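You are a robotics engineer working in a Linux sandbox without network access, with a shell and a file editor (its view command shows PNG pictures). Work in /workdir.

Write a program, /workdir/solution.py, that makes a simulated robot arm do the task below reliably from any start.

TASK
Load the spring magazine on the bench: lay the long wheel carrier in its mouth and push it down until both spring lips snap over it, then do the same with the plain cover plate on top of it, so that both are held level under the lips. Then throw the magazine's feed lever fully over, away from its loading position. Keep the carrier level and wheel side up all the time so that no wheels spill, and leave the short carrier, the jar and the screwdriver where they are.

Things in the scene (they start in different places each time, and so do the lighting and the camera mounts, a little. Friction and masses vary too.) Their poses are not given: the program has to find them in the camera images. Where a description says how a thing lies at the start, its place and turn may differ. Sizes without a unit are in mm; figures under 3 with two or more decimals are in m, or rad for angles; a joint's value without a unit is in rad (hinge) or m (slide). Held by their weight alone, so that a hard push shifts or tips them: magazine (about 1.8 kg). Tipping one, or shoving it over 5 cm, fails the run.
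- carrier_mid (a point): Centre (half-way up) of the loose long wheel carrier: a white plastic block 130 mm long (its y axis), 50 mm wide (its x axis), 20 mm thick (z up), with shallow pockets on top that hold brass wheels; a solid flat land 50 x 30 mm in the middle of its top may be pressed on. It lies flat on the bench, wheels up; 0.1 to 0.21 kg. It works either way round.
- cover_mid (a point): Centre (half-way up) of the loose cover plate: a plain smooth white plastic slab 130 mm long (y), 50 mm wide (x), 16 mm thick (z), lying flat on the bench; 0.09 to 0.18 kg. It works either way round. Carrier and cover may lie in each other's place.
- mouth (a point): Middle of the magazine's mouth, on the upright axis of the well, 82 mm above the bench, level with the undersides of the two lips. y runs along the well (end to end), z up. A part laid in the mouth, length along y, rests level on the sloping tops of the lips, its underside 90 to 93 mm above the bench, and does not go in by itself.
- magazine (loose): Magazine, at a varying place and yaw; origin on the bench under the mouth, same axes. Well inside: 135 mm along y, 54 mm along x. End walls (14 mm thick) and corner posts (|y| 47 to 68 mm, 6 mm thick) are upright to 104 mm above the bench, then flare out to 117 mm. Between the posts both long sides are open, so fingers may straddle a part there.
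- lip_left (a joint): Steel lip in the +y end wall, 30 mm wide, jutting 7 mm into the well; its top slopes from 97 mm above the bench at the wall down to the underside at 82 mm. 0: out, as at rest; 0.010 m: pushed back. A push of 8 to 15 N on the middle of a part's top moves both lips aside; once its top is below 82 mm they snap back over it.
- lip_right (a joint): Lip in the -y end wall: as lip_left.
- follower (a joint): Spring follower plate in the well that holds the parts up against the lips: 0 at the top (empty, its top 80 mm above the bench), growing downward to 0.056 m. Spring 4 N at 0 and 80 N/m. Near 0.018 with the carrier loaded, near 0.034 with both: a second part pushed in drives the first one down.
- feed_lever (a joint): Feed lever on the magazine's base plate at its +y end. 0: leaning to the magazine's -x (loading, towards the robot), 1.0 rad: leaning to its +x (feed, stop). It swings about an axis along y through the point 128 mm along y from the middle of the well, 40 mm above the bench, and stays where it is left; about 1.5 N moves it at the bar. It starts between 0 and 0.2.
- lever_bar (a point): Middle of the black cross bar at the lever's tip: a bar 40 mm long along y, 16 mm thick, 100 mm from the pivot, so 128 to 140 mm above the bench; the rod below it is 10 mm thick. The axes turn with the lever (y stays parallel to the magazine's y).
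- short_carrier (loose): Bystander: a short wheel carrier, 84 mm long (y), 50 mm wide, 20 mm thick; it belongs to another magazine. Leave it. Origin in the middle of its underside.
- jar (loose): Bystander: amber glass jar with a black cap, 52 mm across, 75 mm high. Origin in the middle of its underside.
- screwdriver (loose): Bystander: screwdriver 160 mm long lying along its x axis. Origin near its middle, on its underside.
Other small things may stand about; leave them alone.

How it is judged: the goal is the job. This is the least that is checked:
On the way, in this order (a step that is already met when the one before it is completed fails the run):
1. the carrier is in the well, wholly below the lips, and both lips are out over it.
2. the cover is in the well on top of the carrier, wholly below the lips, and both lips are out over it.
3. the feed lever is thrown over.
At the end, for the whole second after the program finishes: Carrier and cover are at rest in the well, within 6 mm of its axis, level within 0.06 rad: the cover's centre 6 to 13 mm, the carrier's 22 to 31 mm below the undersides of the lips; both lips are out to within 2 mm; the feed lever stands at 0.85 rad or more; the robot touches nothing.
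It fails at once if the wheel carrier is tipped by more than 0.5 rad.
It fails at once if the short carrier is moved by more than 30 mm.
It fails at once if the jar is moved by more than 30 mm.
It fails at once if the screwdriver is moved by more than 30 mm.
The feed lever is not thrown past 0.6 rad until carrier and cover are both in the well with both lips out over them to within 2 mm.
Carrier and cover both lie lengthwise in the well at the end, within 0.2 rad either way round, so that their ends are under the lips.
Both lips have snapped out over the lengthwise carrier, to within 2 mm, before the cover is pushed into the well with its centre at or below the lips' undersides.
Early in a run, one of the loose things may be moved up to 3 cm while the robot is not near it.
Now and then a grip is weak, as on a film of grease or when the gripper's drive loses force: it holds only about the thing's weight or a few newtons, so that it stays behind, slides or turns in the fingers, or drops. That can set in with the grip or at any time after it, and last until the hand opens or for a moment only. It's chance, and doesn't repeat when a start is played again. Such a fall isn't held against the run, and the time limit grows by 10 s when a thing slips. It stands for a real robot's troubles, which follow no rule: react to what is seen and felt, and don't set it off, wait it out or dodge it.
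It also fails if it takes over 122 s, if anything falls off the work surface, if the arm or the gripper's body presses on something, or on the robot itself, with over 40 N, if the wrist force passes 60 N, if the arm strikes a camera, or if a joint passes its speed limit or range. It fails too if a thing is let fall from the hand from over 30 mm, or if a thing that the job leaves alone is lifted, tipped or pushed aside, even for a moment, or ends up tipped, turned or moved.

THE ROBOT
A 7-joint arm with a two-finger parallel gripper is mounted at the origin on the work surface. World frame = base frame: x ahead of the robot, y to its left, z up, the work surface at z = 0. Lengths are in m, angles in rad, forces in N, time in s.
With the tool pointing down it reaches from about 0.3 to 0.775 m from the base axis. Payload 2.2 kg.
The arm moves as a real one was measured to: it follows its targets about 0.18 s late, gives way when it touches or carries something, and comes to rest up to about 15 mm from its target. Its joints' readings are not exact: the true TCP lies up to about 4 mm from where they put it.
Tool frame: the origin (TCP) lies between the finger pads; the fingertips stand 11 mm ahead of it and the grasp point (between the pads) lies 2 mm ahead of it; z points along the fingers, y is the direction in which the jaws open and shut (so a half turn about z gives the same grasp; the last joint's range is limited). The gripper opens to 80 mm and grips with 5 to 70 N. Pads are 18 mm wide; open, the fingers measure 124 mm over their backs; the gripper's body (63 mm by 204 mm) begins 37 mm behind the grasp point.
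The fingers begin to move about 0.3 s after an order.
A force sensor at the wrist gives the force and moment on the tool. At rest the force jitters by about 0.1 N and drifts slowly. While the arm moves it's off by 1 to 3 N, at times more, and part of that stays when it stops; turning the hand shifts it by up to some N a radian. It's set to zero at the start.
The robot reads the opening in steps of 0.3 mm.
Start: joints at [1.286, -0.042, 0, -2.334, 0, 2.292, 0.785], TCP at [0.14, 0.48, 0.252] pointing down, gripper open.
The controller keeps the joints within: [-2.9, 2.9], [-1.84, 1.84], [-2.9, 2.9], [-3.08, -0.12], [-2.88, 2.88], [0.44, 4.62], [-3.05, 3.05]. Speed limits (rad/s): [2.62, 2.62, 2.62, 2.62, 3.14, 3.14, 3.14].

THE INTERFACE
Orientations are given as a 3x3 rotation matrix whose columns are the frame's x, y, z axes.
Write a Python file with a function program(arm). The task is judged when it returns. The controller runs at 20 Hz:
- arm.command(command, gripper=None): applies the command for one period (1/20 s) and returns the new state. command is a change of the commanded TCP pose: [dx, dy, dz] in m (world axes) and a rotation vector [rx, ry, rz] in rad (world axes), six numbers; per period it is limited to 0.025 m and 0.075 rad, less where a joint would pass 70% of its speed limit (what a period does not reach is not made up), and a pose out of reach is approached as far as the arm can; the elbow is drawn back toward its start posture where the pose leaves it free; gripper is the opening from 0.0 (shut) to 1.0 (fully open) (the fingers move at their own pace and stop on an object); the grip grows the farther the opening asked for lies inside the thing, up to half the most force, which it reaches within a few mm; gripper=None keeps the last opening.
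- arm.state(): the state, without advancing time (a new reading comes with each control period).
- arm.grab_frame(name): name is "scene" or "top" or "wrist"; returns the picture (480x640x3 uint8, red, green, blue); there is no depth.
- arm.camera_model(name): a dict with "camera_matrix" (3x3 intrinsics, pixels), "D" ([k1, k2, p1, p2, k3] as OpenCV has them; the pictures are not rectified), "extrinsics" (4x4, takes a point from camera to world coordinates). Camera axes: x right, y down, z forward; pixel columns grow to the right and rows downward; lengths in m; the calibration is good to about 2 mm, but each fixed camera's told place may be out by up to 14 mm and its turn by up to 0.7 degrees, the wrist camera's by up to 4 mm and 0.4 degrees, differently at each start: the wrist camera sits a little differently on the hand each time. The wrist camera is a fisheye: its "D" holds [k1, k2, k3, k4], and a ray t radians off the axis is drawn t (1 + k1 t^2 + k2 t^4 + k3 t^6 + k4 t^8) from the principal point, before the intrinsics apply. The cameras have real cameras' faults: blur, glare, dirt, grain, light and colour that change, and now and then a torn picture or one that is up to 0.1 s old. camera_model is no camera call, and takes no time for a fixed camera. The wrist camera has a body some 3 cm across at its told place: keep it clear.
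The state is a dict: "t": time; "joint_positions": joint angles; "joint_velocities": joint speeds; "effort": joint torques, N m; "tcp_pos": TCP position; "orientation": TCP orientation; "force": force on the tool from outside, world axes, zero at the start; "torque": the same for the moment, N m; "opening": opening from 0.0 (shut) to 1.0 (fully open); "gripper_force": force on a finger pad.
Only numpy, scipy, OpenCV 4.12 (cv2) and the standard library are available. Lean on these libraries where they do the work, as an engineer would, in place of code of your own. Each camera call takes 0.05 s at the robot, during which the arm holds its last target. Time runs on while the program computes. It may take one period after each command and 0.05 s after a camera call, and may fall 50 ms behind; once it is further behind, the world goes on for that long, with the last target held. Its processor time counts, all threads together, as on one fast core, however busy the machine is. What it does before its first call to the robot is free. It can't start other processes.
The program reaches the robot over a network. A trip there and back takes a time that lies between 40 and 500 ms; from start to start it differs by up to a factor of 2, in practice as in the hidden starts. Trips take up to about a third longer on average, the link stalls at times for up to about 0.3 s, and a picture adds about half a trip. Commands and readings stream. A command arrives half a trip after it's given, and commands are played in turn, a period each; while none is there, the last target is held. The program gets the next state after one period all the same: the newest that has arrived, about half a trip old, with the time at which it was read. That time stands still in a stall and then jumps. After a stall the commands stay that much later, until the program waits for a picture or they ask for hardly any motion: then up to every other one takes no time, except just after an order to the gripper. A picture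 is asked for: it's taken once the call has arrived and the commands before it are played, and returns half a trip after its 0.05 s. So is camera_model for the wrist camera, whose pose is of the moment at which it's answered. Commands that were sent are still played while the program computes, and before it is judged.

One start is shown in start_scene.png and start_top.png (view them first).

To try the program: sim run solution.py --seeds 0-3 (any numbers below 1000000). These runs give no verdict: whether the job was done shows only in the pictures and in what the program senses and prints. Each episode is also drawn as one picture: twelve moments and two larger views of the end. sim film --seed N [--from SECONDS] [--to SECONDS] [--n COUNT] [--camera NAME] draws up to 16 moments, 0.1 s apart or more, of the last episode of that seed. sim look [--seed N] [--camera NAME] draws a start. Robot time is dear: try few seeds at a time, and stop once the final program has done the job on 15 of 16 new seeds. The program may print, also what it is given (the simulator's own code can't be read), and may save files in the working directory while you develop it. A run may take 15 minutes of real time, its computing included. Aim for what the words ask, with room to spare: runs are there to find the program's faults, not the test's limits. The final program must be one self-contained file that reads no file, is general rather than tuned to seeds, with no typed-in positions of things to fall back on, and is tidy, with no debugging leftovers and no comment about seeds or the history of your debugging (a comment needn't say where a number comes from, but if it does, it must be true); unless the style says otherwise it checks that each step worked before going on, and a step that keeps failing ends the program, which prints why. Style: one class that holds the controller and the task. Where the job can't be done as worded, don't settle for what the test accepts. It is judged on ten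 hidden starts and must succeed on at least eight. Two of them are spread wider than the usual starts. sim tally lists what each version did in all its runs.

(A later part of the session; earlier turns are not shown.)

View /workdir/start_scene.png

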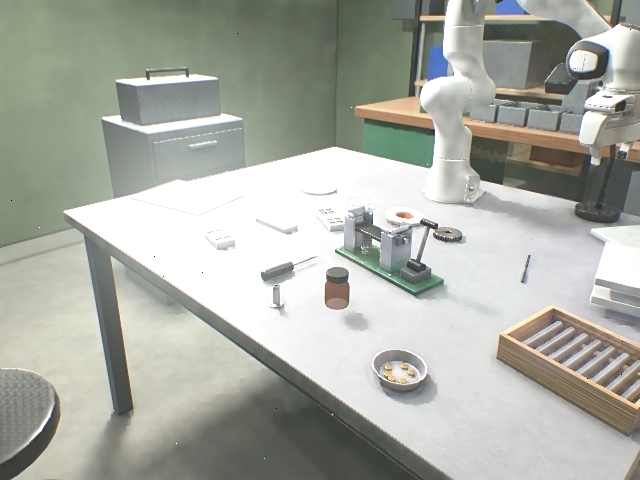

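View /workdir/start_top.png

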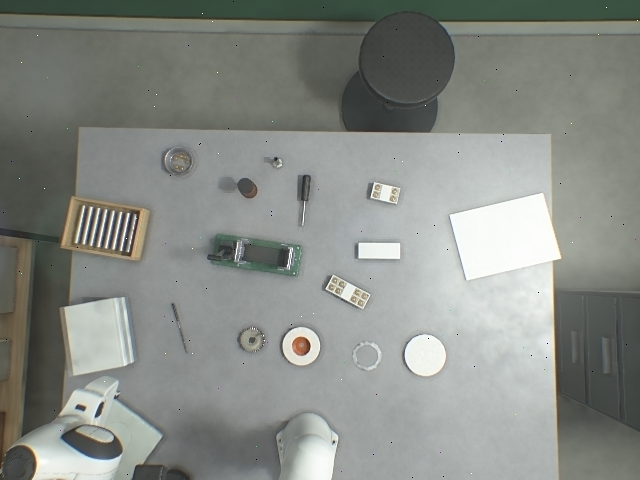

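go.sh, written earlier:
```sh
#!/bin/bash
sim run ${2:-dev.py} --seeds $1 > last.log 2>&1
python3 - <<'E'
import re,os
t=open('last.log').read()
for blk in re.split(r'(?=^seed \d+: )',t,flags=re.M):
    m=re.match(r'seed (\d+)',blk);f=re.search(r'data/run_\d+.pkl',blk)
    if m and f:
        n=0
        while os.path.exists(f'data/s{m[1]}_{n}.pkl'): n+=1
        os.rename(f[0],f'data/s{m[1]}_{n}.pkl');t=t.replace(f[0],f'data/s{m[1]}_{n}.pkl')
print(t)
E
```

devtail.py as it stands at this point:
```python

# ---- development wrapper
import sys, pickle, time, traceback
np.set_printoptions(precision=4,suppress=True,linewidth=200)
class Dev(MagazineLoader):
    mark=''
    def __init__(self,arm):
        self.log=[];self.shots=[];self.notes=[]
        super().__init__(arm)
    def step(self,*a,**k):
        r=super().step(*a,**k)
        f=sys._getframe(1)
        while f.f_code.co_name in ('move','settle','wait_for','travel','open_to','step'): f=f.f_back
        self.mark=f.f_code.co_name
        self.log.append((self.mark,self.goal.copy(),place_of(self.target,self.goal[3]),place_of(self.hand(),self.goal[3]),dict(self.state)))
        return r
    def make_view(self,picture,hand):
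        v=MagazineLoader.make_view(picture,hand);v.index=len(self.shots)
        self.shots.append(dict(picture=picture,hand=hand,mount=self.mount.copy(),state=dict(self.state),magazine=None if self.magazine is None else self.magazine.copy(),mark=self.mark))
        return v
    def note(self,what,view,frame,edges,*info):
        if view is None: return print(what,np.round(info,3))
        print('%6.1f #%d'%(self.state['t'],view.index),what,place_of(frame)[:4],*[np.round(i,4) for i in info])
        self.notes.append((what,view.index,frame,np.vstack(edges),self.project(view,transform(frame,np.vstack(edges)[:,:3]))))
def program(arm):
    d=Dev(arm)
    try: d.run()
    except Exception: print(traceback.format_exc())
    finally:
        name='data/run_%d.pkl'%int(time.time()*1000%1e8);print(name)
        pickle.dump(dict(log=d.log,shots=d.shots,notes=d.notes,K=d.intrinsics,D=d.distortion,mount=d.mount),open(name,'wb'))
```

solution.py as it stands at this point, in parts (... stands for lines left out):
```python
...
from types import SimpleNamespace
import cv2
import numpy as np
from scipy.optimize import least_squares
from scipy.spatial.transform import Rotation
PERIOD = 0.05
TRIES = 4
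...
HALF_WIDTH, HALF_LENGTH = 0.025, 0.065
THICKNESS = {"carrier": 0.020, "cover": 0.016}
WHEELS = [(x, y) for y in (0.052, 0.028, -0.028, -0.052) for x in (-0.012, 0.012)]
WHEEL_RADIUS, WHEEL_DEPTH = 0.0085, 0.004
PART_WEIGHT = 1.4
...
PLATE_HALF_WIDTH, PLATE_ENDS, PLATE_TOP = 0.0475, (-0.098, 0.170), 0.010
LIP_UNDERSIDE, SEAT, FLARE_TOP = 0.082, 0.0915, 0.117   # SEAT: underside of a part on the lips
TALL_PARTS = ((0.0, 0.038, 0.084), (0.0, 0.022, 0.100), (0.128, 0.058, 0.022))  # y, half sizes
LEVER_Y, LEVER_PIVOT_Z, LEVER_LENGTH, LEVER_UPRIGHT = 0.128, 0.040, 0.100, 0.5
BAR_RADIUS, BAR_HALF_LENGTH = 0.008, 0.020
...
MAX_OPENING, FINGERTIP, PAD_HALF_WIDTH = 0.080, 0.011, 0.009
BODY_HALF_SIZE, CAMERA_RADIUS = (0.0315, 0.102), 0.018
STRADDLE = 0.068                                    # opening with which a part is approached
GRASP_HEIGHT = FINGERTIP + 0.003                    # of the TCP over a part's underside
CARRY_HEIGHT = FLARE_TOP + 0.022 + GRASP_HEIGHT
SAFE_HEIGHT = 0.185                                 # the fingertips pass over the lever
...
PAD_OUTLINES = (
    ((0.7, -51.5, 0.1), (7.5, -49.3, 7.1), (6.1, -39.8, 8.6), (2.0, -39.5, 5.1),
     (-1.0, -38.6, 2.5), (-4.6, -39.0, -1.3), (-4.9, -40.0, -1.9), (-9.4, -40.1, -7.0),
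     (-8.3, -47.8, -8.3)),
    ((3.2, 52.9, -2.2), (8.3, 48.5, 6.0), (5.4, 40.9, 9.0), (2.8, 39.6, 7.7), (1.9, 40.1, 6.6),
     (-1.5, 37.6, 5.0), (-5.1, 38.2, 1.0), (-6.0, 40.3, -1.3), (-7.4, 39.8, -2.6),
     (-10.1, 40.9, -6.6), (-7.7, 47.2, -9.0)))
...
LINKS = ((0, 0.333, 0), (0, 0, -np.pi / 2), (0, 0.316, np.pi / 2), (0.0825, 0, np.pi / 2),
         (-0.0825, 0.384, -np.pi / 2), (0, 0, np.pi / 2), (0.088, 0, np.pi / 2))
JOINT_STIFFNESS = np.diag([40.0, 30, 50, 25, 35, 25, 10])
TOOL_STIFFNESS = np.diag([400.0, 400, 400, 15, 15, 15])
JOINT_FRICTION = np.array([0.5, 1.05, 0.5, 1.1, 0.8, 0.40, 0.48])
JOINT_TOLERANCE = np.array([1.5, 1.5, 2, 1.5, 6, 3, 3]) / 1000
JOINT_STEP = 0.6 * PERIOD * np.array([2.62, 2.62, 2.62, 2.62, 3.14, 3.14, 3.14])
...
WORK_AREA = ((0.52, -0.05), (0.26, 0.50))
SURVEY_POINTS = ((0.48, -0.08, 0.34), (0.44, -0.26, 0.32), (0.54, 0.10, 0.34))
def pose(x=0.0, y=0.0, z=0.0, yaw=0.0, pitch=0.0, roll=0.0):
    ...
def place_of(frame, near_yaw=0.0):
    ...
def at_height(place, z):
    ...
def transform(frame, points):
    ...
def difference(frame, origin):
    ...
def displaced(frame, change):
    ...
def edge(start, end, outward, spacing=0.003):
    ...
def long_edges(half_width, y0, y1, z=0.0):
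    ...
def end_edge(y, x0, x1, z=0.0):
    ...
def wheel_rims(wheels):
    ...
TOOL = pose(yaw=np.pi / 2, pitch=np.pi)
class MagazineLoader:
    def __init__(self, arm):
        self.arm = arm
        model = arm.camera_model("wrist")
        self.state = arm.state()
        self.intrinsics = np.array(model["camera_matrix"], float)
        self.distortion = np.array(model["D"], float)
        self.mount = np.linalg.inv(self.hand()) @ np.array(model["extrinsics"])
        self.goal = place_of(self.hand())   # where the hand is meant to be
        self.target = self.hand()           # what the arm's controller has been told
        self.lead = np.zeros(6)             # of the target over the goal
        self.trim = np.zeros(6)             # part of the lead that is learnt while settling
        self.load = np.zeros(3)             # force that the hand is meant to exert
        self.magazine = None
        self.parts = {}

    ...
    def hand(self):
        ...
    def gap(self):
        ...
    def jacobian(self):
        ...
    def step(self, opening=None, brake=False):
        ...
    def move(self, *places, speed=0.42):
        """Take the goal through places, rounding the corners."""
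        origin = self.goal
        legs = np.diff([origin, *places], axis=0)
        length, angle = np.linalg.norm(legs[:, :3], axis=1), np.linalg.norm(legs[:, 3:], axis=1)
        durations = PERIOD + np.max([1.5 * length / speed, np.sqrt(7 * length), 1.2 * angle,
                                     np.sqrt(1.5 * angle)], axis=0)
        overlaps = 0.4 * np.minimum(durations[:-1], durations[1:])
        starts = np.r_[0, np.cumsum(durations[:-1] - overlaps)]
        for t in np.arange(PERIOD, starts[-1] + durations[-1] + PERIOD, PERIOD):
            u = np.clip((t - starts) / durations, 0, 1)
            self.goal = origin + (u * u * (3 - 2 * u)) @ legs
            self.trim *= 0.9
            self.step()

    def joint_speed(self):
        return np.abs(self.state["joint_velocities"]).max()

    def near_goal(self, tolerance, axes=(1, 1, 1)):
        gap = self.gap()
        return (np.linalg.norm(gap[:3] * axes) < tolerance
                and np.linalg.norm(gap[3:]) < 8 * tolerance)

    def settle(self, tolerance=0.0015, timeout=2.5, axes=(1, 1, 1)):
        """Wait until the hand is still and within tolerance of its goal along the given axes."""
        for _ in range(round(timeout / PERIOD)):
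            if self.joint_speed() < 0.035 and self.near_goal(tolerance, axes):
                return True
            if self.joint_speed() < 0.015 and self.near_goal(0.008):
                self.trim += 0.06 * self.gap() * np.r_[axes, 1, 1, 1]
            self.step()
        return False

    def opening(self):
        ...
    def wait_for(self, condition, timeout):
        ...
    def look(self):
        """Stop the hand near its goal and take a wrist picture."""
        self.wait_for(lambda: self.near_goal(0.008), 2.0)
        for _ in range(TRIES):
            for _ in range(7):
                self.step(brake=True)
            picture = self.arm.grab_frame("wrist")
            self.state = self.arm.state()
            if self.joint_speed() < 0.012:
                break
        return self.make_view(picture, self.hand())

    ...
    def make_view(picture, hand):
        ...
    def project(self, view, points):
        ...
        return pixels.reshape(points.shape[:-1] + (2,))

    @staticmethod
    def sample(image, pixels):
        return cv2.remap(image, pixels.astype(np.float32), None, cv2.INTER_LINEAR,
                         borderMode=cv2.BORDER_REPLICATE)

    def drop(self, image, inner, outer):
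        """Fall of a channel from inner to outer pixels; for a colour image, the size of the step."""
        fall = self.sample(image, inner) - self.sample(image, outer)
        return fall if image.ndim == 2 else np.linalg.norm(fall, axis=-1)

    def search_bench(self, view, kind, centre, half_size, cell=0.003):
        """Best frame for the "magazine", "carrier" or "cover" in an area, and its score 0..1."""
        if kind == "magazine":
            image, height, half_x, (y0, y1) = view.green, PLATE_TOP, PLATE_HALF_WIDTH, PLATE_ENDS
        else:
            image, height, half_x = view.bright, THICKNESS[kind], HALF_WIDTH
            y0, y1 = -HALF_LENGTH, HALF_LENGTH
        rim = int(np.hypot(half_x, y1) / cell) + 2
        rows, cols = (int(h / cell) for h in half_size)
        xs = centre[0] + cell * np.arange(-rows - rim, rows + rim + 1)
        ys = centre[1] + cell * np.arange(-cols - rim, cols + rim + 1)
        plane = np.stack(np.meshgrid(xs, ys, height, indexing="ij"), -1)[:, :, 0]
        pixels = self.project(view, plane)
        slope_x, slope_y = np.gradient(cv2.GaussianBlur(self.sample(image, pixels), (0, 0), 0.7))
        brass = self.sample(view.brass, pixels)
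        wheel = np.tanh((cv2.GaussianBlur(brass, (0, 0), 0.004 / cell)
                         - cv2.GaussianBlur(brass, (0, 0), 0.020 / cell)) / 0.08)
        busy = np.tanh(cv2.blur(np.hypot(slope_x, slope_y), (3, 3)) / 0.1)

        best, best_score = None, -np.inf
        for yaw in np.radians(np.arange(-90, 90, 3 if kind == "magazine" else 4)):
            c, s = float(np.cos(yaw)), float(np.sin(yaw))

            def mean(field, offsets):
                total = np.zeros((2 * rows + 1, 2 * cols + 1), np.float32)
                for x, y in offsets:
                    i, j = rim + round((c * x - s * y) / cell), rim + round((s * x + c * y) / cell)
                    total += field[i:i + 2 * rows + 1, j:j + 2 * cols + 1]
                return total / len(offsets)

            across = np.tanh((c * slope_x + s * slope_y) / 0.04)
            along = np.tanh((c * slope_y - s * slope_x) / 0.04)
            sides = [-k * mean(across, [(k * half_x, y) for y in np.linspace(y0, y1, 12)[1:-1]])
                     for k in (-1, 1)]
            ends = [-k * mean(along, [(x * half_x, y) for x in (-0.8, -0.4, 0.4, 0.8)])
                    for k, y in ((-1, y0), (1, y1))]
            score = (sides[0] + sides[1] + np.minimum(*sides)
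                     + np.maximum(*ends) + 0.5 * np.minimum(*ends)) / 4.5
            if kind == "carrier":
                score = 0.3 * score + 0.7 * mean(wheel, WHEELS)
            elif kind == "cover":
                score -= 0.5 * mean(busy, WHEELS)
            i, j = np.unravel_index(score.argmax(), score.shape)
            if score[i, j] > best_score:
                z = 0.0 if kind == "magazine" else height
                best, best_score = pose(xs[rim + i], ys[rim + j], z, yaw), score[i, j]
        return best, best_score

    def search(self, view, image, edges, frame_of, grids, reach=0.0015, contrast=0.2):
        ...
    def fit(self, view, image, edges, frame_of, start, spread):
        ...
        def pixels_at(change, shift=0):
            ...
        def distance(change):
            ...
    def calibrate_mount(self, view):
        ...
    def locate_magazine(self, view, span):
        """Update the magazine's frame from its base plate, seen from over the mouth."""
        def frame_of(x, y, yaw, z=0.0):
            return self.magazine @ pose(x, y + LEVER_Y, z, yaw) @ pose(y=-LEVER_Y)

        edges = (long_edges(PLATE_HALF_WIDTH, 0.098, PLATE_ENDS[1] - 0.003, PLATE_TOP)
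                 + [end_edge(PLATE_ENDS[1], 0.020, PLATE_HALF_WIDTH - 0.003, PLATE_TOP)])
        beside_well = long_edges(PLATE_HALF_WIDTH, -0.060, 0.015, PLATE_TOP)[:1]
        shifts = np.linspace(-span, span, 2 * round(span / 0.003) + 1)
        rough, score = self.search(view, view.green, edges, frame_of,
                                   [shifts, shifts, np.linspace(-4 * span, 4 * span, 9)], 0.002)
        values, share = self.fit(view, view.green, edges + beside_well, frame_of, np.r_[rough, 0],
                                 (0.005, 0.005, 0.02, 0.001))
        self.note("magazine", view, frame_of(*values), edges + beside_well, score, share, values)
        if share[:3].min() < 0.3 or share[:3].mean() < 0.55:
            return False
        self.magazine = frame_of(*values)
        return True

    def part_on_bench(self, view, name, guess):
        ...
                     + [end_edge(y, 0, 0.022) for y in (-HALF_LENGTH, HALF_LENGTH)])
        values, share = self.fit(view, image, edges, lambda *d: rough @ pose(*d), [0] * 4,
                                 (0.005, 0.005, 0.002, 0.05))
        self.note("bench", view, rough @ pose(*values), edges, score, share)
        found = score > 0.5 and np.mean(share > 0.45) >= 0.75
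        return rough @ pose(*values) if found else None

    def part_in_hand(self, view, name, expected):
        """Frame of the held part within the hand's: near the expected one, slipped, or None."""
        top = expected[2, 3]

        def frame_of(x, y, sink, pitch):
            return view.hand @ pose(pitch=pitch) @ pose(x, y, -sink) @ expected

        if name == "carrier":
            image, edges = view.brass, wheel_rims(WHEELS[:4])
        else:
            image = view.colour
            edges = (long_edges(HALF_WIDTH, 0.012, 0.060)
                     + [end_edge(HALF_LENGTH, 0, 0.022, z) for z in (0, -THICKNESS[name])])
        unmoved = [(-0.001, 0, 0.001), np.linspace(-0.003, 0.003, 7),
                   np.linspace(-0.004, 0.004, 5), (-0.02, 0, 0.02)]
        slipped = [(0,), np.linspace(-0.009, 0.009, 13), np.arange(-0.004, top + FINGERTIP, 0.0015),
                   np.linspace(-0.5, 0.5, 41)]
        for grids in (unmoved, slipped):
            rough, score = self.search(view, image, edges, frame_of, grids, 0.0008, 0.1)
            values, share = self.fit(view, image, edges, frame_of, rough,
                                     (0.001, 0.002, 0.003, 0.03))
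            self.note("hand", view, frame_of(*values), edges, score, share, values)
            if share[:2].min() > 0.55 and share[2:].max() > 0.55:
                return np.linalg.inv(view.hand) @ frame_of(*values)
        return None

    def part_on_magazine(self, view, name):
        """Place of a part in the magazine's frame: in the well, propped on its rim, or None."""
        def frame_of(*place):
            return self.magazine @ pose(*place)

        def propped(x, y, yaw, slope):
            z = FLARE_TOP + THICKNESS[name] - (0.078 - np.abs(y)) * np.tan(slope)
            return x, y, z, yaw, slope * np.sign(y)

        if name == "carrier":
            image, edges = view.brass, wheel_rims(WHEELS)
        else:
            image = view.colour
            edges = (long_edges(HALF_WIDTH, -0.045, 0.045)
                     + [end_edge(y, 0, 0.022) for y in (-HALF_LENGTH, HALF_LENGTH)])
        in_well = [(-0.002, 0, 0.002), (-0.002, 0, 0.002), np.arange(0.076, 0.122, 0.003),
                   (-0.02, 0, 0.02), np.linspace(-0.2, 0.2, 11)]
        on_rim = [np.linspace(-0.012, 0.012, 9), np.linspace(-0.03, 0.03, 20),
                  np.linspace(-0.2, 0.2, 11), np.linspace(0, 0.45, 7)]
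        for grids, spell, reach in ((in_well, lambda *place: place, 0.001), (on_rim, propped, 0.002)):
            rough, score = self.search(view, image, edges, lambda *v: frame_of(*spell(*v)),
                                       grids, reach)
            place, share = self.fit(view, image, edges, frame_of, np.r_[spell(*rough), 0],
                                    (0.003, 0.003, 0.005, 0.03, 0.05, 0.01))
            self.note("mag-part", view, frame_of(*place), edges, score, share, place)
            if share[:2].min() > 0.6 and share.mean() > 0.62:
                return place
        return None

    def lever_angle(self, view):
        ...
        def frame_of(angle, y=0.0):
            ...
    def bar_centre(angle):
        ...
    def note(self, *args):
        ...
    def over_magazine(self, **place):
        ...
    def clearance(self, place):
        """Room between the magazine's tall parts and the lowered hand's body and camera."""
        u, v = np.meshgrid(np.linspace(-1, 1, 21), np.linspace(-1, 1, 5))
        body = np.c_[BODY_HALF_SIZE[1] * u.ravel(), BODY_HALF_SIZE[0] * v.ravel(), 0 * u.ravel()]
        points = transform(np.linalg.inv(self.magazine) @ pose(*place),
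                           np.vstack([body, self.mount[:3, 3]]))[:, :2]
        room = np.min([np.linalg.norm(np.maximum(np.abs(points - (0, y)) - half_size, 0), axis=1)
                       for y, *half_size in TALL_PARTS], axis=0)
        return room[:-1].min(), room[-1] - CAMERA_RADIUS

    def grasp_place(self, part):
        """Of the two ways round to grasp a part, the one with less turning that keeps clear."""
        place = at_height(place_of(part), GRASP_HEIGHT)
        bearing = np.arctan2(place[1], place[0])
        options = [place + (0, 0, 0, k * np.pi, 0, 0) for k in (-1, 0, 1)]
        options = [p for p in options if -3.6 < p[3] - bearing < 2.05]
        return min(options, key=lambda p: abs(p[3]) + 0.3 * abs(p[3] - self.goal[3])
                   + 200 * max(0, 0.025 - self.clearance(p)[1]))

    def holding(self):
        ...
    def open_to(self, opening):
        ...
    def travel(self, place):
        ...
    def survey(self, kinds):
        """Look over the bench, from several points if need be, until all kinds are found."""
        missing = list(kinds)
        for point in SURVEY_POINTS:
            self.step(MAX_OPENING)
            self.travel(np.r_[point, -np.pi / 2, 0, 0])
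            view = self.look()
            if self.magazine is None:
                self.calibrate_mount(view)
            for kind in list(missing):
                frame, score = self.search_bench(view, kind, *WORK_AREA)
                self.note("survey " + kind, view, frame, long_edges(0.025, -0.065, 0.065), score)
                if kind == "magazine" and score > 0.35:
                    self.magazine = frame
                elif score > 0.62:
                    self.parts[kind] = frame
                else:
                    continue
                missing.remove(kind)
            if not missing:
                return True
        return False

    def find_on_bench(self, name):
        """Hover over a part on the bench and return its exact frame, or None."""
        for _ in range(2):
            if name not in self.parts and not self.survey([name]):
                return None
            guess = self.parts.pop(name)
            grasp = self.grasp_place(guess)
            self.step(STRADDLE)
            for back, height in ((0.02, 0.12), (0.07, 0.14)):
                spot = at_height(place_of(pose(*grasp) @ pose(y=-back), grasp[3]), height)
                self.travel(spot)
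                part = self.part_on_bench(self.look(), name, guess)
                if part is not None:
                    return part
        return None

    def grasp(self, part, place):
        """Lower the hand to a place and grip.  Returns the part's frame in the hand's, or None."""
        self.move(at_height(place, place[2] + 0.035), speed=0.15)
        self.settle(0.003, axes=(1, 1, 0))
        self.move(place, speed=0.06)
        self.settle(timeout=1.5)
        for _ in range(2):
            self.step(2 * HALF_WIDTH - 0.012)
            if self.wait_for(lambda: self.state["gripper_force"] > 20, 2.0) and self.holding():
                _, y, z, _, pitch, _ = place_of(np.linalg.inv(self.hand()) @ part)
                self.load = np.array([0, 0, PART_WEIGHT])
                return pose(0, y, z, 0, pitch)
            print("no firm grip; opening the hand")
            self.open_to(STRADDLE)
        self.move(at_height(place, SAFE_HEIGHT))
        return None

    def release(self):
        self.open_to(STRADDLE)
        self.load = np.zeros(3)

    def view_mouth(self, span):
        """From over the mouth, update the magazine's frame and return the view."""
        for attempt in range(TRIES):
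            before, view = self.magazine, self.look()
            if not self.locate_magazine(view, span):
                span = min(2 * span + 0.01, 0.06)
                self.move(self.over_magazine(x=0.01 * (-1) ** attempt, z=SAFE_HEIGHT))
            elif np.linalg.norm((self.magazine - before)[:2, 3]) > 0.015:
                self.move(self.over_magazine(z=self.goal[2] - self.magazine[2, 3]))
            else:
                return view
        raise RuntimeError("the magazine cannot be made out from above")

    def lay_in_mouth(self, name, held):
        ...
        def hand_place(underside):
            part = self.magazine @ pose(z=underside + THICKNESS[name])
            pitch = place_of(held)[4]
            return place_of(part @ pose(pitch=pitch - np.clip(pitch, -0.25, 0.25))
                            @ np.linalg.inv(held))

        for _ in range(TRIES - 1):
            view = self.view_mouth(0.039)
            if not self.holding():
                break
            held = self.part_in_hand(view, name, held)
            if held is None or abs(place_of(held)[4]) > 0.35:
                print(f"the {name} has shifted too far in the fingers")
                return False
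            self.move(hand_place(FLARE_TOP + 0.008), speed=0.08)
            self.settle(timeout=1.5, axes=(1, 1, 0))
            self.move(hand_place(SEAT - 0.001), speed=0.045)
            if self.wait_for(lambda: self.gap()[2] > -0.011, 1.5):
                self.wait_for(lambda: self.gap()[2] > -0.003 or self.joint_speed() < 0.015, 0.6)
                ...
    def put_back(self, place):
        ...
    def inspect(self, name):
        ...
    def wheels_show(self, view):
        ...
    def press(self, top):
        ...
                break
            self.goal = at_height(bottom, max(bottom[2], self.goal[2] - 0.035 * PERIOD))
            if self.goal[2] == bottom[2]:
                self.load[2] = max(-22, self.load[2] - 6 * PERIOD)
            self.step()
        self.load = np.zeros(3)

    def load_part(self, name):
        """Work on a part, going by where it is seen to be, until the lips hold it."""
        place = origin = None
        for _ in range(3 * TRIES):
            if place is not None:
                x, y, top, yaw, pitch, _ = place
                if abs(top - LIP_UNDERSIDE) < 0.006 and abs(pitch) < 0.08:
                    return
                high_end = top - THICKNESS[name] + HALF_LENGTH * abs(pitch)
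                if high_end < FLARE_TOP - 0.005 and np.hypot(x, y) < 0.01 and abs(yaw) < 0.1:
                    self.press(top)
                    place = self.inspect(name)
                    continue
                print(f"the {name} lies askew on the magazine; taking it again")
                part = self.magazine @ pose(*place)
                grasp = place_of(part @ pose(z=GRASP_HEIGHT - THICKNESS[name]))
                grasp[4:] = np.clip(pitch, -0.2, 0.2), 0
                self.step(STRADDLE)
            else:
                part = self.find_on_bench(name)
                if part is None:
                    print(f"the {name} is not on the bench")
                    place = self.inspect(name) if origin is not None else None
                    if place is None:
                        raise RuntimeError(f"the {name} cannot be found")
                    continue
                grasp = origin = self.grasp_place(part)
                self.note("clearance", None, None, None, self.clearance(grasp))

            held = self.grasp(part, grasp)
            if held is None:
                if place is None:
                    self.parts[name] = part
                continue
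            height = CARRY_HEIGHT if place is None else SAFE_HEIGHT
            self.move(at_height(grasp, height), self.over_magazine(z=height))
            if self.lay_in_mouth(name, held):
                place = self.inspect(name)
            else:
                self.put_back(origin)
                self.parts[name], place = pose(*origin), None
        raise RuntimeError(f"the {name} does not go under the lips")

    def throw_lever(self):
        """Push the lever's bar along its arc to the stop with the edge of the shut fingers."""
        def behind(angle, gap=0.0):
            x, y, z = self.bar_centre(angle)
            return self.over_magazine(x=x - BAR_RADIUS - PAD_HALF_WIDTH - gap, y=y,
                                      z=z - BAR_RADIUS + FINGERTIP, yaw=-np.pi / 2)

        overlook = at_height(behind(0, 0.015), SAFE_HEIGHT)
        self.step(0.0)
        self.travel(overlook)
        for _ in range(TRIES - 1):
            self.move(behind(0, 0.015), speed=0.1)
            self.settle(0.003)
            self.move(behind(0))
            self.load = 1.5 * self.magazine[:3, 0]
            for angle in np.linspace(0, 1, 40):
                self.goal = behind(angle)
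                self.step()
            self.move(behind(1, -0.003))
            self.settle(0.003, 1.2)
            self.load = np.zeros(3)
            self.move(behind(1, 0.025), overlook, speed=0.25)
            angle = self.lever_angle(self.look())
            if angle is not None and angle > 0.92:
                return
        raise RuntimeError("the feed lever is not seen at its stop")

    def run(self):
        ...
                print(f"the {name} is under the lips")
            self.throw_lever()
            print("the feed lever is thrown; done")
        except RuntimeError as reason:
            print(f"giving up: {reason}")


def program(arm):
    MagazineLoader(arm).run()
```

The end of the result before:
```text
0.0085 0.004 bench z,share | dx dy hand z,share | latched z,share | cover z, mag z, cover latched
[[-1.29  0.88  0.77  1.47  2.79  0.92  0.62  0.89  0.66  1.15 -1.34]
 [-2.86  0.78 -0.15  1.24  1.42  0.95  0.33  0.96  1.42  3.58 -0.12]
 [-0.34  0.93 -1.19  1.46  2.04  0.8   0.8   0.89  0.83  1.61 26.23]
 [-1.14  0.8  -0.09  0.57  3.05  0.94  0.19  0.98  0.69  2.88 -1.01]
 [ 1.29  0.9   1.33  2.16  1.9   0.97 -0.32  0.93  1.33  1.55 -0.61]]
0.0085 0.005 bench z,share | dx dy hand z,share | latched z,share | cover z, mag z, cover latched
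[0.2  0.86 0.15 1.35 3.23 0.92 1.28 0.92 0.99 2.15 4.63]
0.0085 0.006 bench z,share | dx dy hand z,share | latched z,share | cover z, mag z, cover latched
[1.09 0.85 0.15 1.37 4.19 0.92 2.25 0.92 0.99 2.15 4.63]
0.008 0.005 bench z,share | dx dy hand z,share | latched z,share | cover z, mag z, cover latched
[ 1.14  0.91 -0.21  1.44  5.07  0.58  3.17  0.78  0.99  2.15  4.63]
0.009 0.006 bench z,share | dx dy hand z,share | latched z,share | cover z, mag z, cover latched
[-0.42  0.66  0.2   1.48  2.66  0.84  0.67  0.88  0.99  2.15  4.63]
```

```bash
cd /workdir; python3 - <<'EOF'
s=open('solution.py').read()
def between(a,b,new):
    global s
    i=s.index(a);j=s.index(b,i);s=s[:i]+new+s[j:]
def rep(a,b):
    global s
    assert s.count(a)==1,(a,s.count(a));s=s.replace(a,b)
rep("overlaps = 0.4 *","overlaps = 0.3 *")
between('    def joint_speed','    def near_goal','''    def hand_speed(self):
        """Speed of the TCP, plus what the hand's turning moves a point 0.2 m away."""
        twist = self.jacobian() @ self.state["joint_velocities"]
        return np.linalg.norm(twist[:3]) + 0.2 * np.linalg.norm(twist[3:])

''')
rep("self.joint_speed() < 0.035 and","self.hand_speed() < 0.015 and")
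rep("self.joint_speed() < 0.015 and self.near","self.hand_speed() < 0.006 and self.near")
rep("self.joint_speed() < 0.012","self.hand_speed() < 0.009")
rep("self.joint_speed() < 0.015, 0.6","self.hand_speed() < 0.006, 0.6")
between('    def drop(self','    def search_bench','''    def drop(self, image, inner, outer):
        """Fall of a channel from inner to outer pixels.

        For the colour image it is the size of any step, with a rise in brightness counting less.
        """
        fall = self.sample(image, inner) - self.sample(image, outer)
        if image.ndim == 2:
            return fall
        fall[..., 0] = np.maximum(fall[..., 0], -0.3 * fall[..., 0])
        return np.linalg.norm(fall, axis=-1)

''')
between('    def part_in_hand','    def part_on_magazine','''    def part_in_hand(self, view, name, expected):
        """Frame of the held part within the hand's: as expected, unless it is seen elsewhere."""
        def frame_of(x, y, sink, pitch):
            return view.hand @ pose(pitch=pitch) @ pose(x, y, -sink) @ expected

        if name == "carrier":
            image, edges = view.brass, wheel_rims(WHEELS[:4])
        else:
            image = view.colour
            edges = (long_edges(HALF_WIDTH, 0.012, 0.060)
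                     + [end_edge(HALF_LENGTH, 0, 0.020, 0.002 - THICKNESS[name])])
        _, unmoved_score = self.search(view, image, edges, frame_of, [
            (-0.001, 0, 0.001), np.linspace(-0.003, 0.003, 7), np.linspace(-0.003, 0.003, 5),
            (-0.02, 0, 0.02)], 0.0008, 0.1)
        rough, score = self.search(view, image, edges, frame_of, [
            (0,), np.linspace(-0.009, 0.009, 13), np.arange(-0.006, 0.015, 0.0015),
            np.linspace(-0.5, 0.5, 41)], 0.0008, 0.1)
        values, share = self.fit(view, image, edges, frame_of, rough, (0.001, 0.002, 0.003, 0.03))
        self.note("hand", view, frame_of(*values), edges, unmoved_score, score, share, values)
        # The plain cover's edges are faint in the hand's shadow, so a slip has to be evident.
        if share.mean() > 0.65 and (name == "carrier" or score > unmoved_score + 0.12):
            return np.linalg.inv(view.hand) @ frame_of(*values)
        return expected

''')
rep('''        self.magazine = None
        self.parts = {}
''','''        self.overview = None                # the latest survey picture
        self.magazine = None
        self.magazine_checked = False       # whether its frame comes from a close picture
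        self.parts = {}                     # rough frames of parts on the bench
''')
rep("        self.magazine = frame_of(*values)\n","        self.magazine, self.magazine_checked = frame_of(*values), True\n")
rep("            view = self.look()\n            if self.magazine is None:\n                self.calibrate_mount(view)","            view = self.overview = self.look()\n            if self.magazine is None:\n                self.calibrate_mount(view)")
rep("        return room[:-1].min(), room[-1] - CAMERA_RADIUS\n","        return np.array([room[:-1].min(), room[-1] - CAMERA_RADIUS])\n")
rep("max(0, 0.025 - self.clearance(p)[1])","max(0, 0.03 - self.clearance(p)[1])")
rep('''            grasp = self.grasp_place(guess)
            self.step(STRADDLE)
''','''            self.step(STRADDLE)
            if not self.magazine_checked and self.clearance(self.grasp_place(guess)).min() < 0.04:
                self.travel(self.over_magazine(z=SAFE_HEIGHT))
                self.view_mouth(0.039)
            grasp = self.grasp_place(guess)
''')
between('    def grasp(self','    def view_mouth','''    def grasp(self, place):
        """Lower the open hand to a place and grip.  If that fails, rise again and return False."""
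        self.move(at_height(place, place[2] + 0.035), speed=0.15)
        self.settle(0.003, axes=(1, 1, 0))
        if self.gap()[2] > -0.012:
            self.move(place, speed=0.06)
            self.settle(0.002, 1.5)
        if self.gap()[2] < -0.007:
            print("the hand is blocked on its way down")
            self.magazine_checked = False
        else:
            for _ in range(2):
                self.step(2 * HALF_WIDTH - 0.012)
                if self.wait_for(lambda: self.state["gripper_force"] > 20, 2.0) and self.holding():
                    return True
                print("no firm grip; opening the hand")
                self.release()
        self.move(at_height(place, SAFE_HEIGHT))
        return False

    def release(self):
        self.open_to(STRADDLE)
        self.load = np.zeros(3)

    def clutter(self, part, frame, half_size):
        """Share of a patch of bench around a frame on which something other than part shows."""
        u, v = np.meshgrid(*(np.arange(-h, h, 0.003) for h in half_size))
        points = transform(frame, np.c_[u.ravel(), v.ravel(), 0 * u.ravel()]) * (1, 1, 0)
        own = np.abs(transform(np.linalg.inv(part), points)[:, :2])
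        other = (own > (HALF_WIDTH + 0.012, HALF_LENGTH + 0.012)).any(1)
        pixels = self.project(self.overview, points[None] + (0, 0, 0.01))
        steps = [self.sample(self.overview.colour, pixels + d)
                 - self.sample(self.overview.colour, pixels - d) for d in ((1, 0), (0, 1))]
        return np.mean(other & (np.linalg.norm(np.concatenate(steps, -1)[0], axis=-1) > 0.12))

    def make_room(self, name, part):
        """Grip a part off its middle and slide it to free bench, away from the magazine."""
        def grip_cost(offset):
            frame = part @ pose(y=offset)
            return (-100 * min(self.clearance(self.grasp_place(frame)).min(), 0.012)
                    + 3 * self.clutter(part, frame, (0.055, 0.015)) + 4 * abs(offset))

        def shift_cost(shift):
            frame = pose(*shift) @ part
            room = min(self.clearance(self.grasp_place(frame)).min() - 0.022,
                       self.clearance(grip + np.r_[shift, 0, 0, 0, 0]).min() - 0.012)
            return (-100 * min(room, 0) + 10 * self.clutter(part, frame, (0.052, 0.075))
                    + 4 * np.linalg.norm(shift))

        offset = min(np.linspace(-0.05, 0.05, 11), key=grip_cost)
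        grip = self.grasp_place(part @ pose(y=offset))
        shift = min(((r * np.cos(a), r * np.sin(a)) for r in (0.02, 0.03, 0.045, 0.06)
                     for a in np.arange(12) * np.pi / 6), key=shift_cost)
        print(f"the {name} lies too near the magazine; sliding it away")
        self.note("room", None, None, None, offset, *shift, *self.clearance(grip))
        self.travel(at_height(grip, 0.12))
        if self.grasp(grip):
            self.move(grip + np.r_[shift, 0, 0, 0, 0], speed=0.06)
            self.settle(0.005, 1.0)
            self.release()
            self.move(at_height(self.goal, 0.12), speed=0.2)
            part = pose(*shift) @ part
        self.parts[name] = part

''')
rep('''            if held is None or abs(place_of(held)[4]) > 0.35:
                print(f"the {name} has shifted too far in the fingers")
                return False
''','')
rep('''            if not self.holding():
                break
''','''            if not self.holding():
                print(f"the {name} has slipped out of the fingers")
                break
''')
between('    def load_part','    def throw_lever','''    def lies_in_mouth(self, name, place):
        x, y, top, yaw, pitch, _ = place
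        high_end = top - THICKNESS[name] + HALF_LENGTH * abs(pitch)
        return high_end < FLARE_TOP - 0.004 and np.hypot(x, y) < 0.01 and abs(yaw) < 0.1

    def load_part(self, name):
        """Work on a part, going by where it is seen to be, until the lips hold it."""
        place = None        # of the part on the magazine; None while it is elsewhere
        origin = None       # of the hand when it took the part from the bench
        for _ in range(2 * TRIES):
            if place is None:
                part = self.find_on_bench(name)
                if part is None:
                    place = None if origin is None else self.inspect(name)
                    if place is None:
                        raise RuntimeError(f"the {name} cannot be found")
                    continue
                grasp = origin = self.grasp_place(part)
                self.note("clearance", None, None, None, self.clearance(grasp))
                if self.clearance(grasp).min() < 0.008:
                    self.make_room(name, part)
                    continue
                self.parts[name] = part
                if abs(grasp[3] - self.goal[3]) > 1:
                    self.travel(at_height(grasp, 0.12))
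            elif self.lies_in_mouth(name, place):
                self.press(max(place[2], SEAT + THICKNESS[name]))
                place = self.inspect(name)
                if place is not None and place[2] < LIP_UNDERSIDE + 0.007 and abs(place[4]) < 0.1:
                    return
                print(f"the {name} is not seen under the lips")
                continue
            else:
                print(f"the {name} lies askew on the magazine; taking it again")
                part = self.magazine @ pose(*place)
                grasp = place_of(part @ pose(z=GRASP_HEIGHT - THICKNESS[name]))
                grasp[4:] = np.clip(place[4], -0.2, 0.2), 0
                self.step(STRADDLE)

            if not self.grasp(grasp):
                place = None if place is None else self.inspect(name)
                continue
            self.parts.pop(name, None)
            _, y, z, _, pitch, _ = place_of(np.linalg.inv(self.hand()) @ part)
            self.load = np.array([0, 0, PART_WEIGHT])
            height = CARRY_HEIGHT if place is None else SAFE_HEIGHT
            self.move(at_height(grasp, height), self.over_magazine(z=height))
            if self.lay_in_mouth(name, pose(0, y, z, 0, pitch)):
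                place = self.inspect(name)
            else:
                self.put_back(origin)
                self.parts[name], place = pose(*origin), None
        raise RuntimeError(f"the {name} does not go under the lips")

''')
open('solution.py','w').write(s)
t=open('devtail.py').read()
t=t.replace("def program(arm):","""    def record(self,fn,view,args):
        self.calls.append((fn,view.index,args,None if self.magazine is None else self.magazine.copy(),self.mount.copy()))
for _fn in ('locate_magazine','part_on_bench','part_in_hand','part_on_magazine','lever_angle','calibrate_mount'):
    def _w(self,view,*a,_fn=_fn):
        self.record(_fn,view,a);return getattr(MagazineLoader,_fn)(self,view,*a)
    setattr(Dev,_fn,_w)
def program(arm):""").replace("self.log=[];","self.calls=[];self.log=[];").replace("dict(log=d.log,","dict(calls=d.calls,log=d.log,")
open('devtail.py','w').write(t)
EOF
cat solution.py devtail.py > dev.py; ./go.sh 31,45,72,39 > o.txt; grep -v -E " magazine \[|drawn" o.txt | cut -c1-200
```

```text
seed 31: ran (117.86 s, 1.4 s of it while the program computed)
  peaks (forces smoothed over 0.04 s; joint_speed as a share of its limit): {'wrist_N': 20.32, 'joint_speed': 0.5}
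  printed:
       3.6 #0 mount [ 0.4848 -0.084   0.3393 -1.5757] 0.9909 [ 0.0028  0.0025 -0.0008]
       3.6 #0 survey carrier [ 0.583 -0.23   0.02  -0.733] 0.9259
       3.6 #0 survey cover [ 0.529  -0.086   0.016   1.0821] 0.9673
       6.8 #1 bench [ 0.5793 -0.2233  0.0192 -0.7384] 0.913 [0.875  0.9375 1.     1.     1.     1.     1.     1.    ]
    clearance [[0.128 0.124]]
      14.4 #2 hand [ 0.5793  0.0898  0.1616 -0.1689] 0.988 0.988 [0.9375 0.625  0.75   0.875 ] [ 0.0001  0.0001 -0.0045 -0.0334]
    the carrier caught on the rim of the mouth
      20.4 #3 hand [ 0.5794  0.1033  0.165  -0.172 ] 0.9859 0.9868 [1.     0.6875 0.75   0.9375] [ 0.0002 -0.      0.0002 -0.0086]
      26.8 #4 mag-part [ 0.5767  0.1016  0.113  -0.1718] 0.8455 [0.875  0.8125 0.8125 1.     0.6875 0.625  0.6875 0.625 ] [ 0.     -0.0006  0.1107 -0.0038 -0.0136 -0.033 ]
      33.9 #5 mag-part [ 0.5776  0.1011  0.0823 -0.1702] 0.8025 [1.     1.     0.875  1.     1.     1.     0.9375 0.9375] [ 0.001  -0.0008  0.0798 -0.0025 -0.0171 -0.0166]
    the carrier is under the lips
      37.5 #6 bench [ 0.5391 -0.0613  0.0193  1.0854] 0.964 [1.     1.     1.     0.9091]
    clearance [[0.    0.076]]
    the cover lies too near the magazine; sliding it away
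    room [ 0.    -0.03  -0.052  0.     0.076]
      52.0 #7 bench [ 0.5088 -0.1117  0.0181  1.0725] 0.9492 [1.     1.     1.     0.9091]
    clearance [[0.017 0.13 ]]
      59.5 #8 hand [ 0.5776  0.1021  0.1581 -0.1653] 0.8799 0.8755 [1.     0.9375 1.    ] [-0.0001  0.0012  0.0005 -0.0647]
    the cover caught on the rim of the mouth
      65.3 #9 hand [ 0.5781  0.1073  0.1628 -0.1612] 0.8577 0.8486 [1.    0.875 1.   ] [ 0.0001  0.0008 -0.0017 -0.0534]
    the cover caught on the rim of the mouth
      71.4 #10 hand [ 0.5783  0.1076  0.1639 -0.1611] 0.8522 0.8403 [1. 1. 1.] [ 0.0001  0.0008 -0.0019 -0.0568]
    the cover caught on the rim of the mouth
      85.2 #11 bench [ 0.5075 -0.1121  0.0182  1.0653] 0.9485 [1.     1.     1.     0.9091]
    clearance [[0.023 0.136]]
      92.1 #12 hand [ 0.5788  0.1085  0.1522 -0.158 ] 0.7323 0.9208 [1. 1. 1.] [ 0.0002  0.001   0.0069 -0.0469]
      98.5 #13 mag-part [ 0.5775  0.1066  0.1082 -0.1599] 0.8533 [1. 1. 1. 1.] [-0.0003 -0.0009  0.106   0.0004  0.0282 -0.0038]
     105.5 #14 mag-part [ 0.5783  0.1096  0.0815 -0.1609] 0.6295 [1.     1.     0.6364 1.    ] [-0.      0.002   0.0794 -0.0011  0.018  -0.063 ]
    the cover is under the lips
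     116.4 #15 lever [ 0.6462  0.2243  0.1293 -0.1599] 0.9951 1.01 -0.002
    the feed lever is thrown; done
    data/s31_0.pkl
seed 45: ran (94.43 s, 1.03 s of it while the program computed)
  peaks (forces smoothed over 0.04 s; joint_speed as a share of its limit): {'wrist_N': 7.65, 'joint_speed': 0.53}
  printed:
       4.0 #0 mount [ 0.481  -0.0811  0.3389 -1.5775] 0.7323 [-0.0002 -0.0012 -0.0015]
       4.0 #0 survey carrier [ 0.604  -0.164   0.02   -0.3142] 0.9078
       4.0 #0 survey cover [ 0.508 -0.281  0.016  1.501] 0.9678
      10.9 #2 bench [ 0.6028 -0.1551  0.0197 -0.2814] 0.8718 [0.9375 0.9375 1.     1.     1.     1.     1.     1.    ]
    clearance [[0.    0.046]]
    the carrier lies too near the magazine; sliding it away
    room [-0.03   0.023 -0.039  0.018  0.038]
      23.1 #3 bench [ 0.627  -0.1941  0.0196 -0.2854] 0.8633 [0.9375 0.9375 1.     1.     1.     1.     1.     1.    ]
    clearance [[0.032 0.072]]
      30.3 #4 hand [ 0.4988 -0.007   0.1616  0.1148] 0.9693 0.9695 [0.9375 0.9375 0.9375 0.9375] [ 0.0002  0.0012 -0.0031 -0.0274]
      36.1 #5 mag-part [ 0.4983 -0.0077  0.1122  0.1364] 0.6895 [0.875  1.     0.9375 1.     1.     0.625  1.     0.8125] [ 0.0001  0.      0.1111  0.0025  0.0109 -0.0386]
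      43.1 #6 mag-part [ 0.4992 -0.0083  0.0821  0.1276] 0.7925 [0.875  0.9375 0.875  0.9375 1.     1.     1.     1.    ] [ 0.0018 -0.0005  0.0804 -0.0007 -0.0044 -0.0032]
    the carrier is under the lips
      46.9 #7 bench [ 0.5046 -0.2976  0.0178  1.4843] 0.9812 [1.     0.95   1.     0.9545]
    clearance [[0.084 0.192]]
      55.0 #8 hand [ 0.5003 -0.0113  0.1549  0.1275] 0.7888 0.8036 [0.875 0.75  0.8  ] [-0.     -0.0055  0.0029  0.0165]
      60.8 #9 mag-part [ 0.4988 -0.0084  0.1059  0.1348] 0.7045 [0.6333 1.     0.8636 1.    ] [ 0.0009 -0.0005  0.1035  0.0019  0.023   0.0032]
      67.8 #10 mag-part [ 0.4987 -0.0102  0.0814  0.132 ] 0.6374 [1.     0.7333 0.8636 0.7273] [ 0.0008 -0.0021  0.0794  0.0021  0.1152 -0.0095]
    the cover is not seen under the lips
      75.3 #11 mag-part [ 0.4988 -0.0105  0.0809  0.1329] 0.6257 [1.     0.8333 0.8182 0.7273] [ 0.0011 -0.0026  0.079   0.0047  0.1007 -0.005 ]
    the cover is not seen under the lips
      82.8 #12 mag-part [ 0.4989 -0.0115  0.0822  0.1316] 0.6194 [0.9667 1.     0.     0.7727] [ 0.001  -0.0038  0.0807  0.0034  0.0056 -0.0017]
    the cover is under the lips
      92.9 #13 lever [0.5304 0.1255 0.1283 0.1282] 0.9594 1.02 0.0
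    the feed lever is thrown; done
    data/s45_0.pkl
seed 72: ran (87.58 s, 1.03 s of it while the program computed)
  peaks (forces smoothed over 0.04 s; joint_speed as a share of its limit): {'wrist_N': 12.65, 'joint_speed': 0.47}
  printed:
       4.0 #0 mount [ 0.4855 -0.0818  0.3424 -1.5775] 0.7739 [0.0005 0.0032 0.0018]
       4.0 #0 survey carrier [ 0.469 -0.107  0.02   0.384] 0.8905
       4.0 #0 survey cover [ 0.589  -0.197   0.016   0.6632] 0.9687
      10.5 #2 bench [ 0.4554 -0.0934  0.0187  0.4175] 0.9056 [0.625  0.875  0.5625 0.75   0.9375 1.     0.9375 0.9375]
    clearance [[0.    0.108]]
    the carrier lies too near the magazine; sliding it away
    room [-0.04  -0.03   0.     0.012  0.099]
      22.5 #3 bench [ 0.4284 -0.0943  0.0182  0.4062] 0.9456 [0.8125 1.     0.875  0.875  1.     1.     0.8125 0.8125]
    clearance [[0.022 0.134]]
      31.6 #4 hand [ 0.5934  0.0474  0.1591 -0.2883] 0.9999 1.0 [1.     0.75   0.8125 0.6875] [ 0.0005  0.0013 -0.0037 -0.0235]
      37.7 #5 mag-part [ 0.5911  0.0443  0.1128 -0.2967] 0.9026 [0.9375 0.8125 0.75   0.75   0.8125 0.875  0.5625 0.4375] [ 0.0001 -0.001   0.1121 -0.0086  0.0139 -0.0011]
      44.9 #6 mag-part [ 0.5924  0.0432  0.0816 -0.2858] 0.9278 [0.875  0.8125 0.875  0.875  1.     0.9375 0.6875 0.875 ] [ 0.0016 -0.0018  0.081   0.0028 -0.01   -0.0121]
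    the carrier is under the lips
      48.7 #7 bench [ 0.5893 -0.1892  0.017   0.6471] 0.9493 [1. 1. 1. 1.]
    clearance [[0.074 0.077]]
      56.3 #8 hand [ 0.5924  0.0454  0.1544 -0.2876] 0.932 0.9289 [1.    0.875 0.9  ] [-0.0002  0.0007  0.0012 -0.0185]
    the cover caught on the rim of the mouth
      61.7 #9 hand [ 0.5902  0.0406  0.157  -0.2929] 0.9347 0.9461 [1.     0.8125 0.8   ] [-0.0001 -0.0041  0.0016 -0.0091]
      67.0 #10 mag-part [ 0.5914  0.0459  0.1068 -0.2938] 0.9511 [1.     0.7667 1.     1.    ] [-0.0002  0.0004  0.1062 -0.006  -0.0698  0.0042]
      74.8 #11 mag-part [ 0.5911  0.0411  0.0816 -0.2815] 0.7445 [1.     0.9    0.8636 0.7273] [ 0.0009 -0.0043  0.0812  0.0071  0.0915 -0.0034]
    the cover is under the lips
      86.0 #12 lever [ 0.6749  0.1521  0.1272 -0.2885] 0.9076 1.02 -0.002
    the feed lever is thrown; done
    data/s72_0.pkl
seed 39: ran (83.94 s, 0.92 s of it while the program computed)
  peaks (forces smoothed over 0.04 s; joint_speed as a share of its limit): {'wrist_N': 8.5, 'joint_speed': 0.49}
  printed:
       4.1 #0 mount [ 0.4847 -0.0832  0.3399 -1.5778] 0.9509 [ 0.0018  0.0025 -0.0008]
       4.1 #0 survey carrier [ 0.448  -0.425   0.02   -1.2915] 0.9095
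       4.1 #0 survey cover [ 0.55   -0.14    0.016   0.9425] 0.9798
       8.0 #1 bench [ 0.4512 -0.4193  0.0193 -1.3945] 0.9062 [1.     0.875  1.     0.8125 0.9375 1.     1.     0.9375]
    clearance [[0.287 0.325]]
      19.7 #3 hand [ 0.6157  0.0564  0.1591 -0.2168] 0.9999 0.9998 [0.8125 0.8125 0.875  0.75  ] [ 0.0003  0.001  -0.0033 -0.0048]
      26.5 #4 mag-part [ 0.6151  0.0574  0.1142 -0.2196] 0.7528 [0.8125 1.     1.     0.875  0.5625 0.5625 0.625  0.625 ] [ 0.0005  0.0002  0.1127 -0.0054 -0.0237 -0.0049]
      34.1 #5 mag-part [ 0.6162  0.0568  0.0824 -0.2148] 0.8373 [1.     0.9375 0.8125 0.8125 0.3125 0.125  0.875  0.9375] [ 0.0017 -0.0006  0.0809 -0.0003 -0.0197 -0.009 ]
    the carrier is under the lips
      38.0 #6 bench [ 0.5497 -0.132   0.0182  0.9932] 0.9387 [1.     1.     1.     0.9545]
    clearance [[0.    0.104]]
    the cover lies too near the magazine; sliding it away
    room [-0.05  -0.    -0.03   0.013  0.096]
      50.1 #7 bench [ 0.5492 -0.1625  0.0183  0.9844] 0.9225 [1.     1.     1.     0.9545]
    clearance [[0.023 0.124]]
      58.3 #8 hand [ 0.6144  0.0537  0.1514 -0.2154] 0.7909 0.8752 [1.   0.75 0.85] [ 0.0001 -0.0032  0.0067 -0.0334]
      63.7 #9 mag-part [ 0.6151  0.0563  0.1073 -0.2147] 0.9404 [1. 1. 1. 1.] [ 0.0007 -0.0011  0.1058 -0.0009 -0.0228 -0.0016]
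      70.9 #10 mag-part [ 0.6145  0.0542  0.0799 -0.2083] 0.7142 [1.     0.9    0.8182 0.7727] [ 0.0006 -0.0032  0.0781  0.0058  0.0837 -0.1214]
    the cover is under the lips
      82.4 #11 lever [ 0.6886  0.1723  0.1295 -0.214 ] 0.8922 1.0 0.0
    the feed lever is thrown; done
    data/s39_0.pkl
4 run
```

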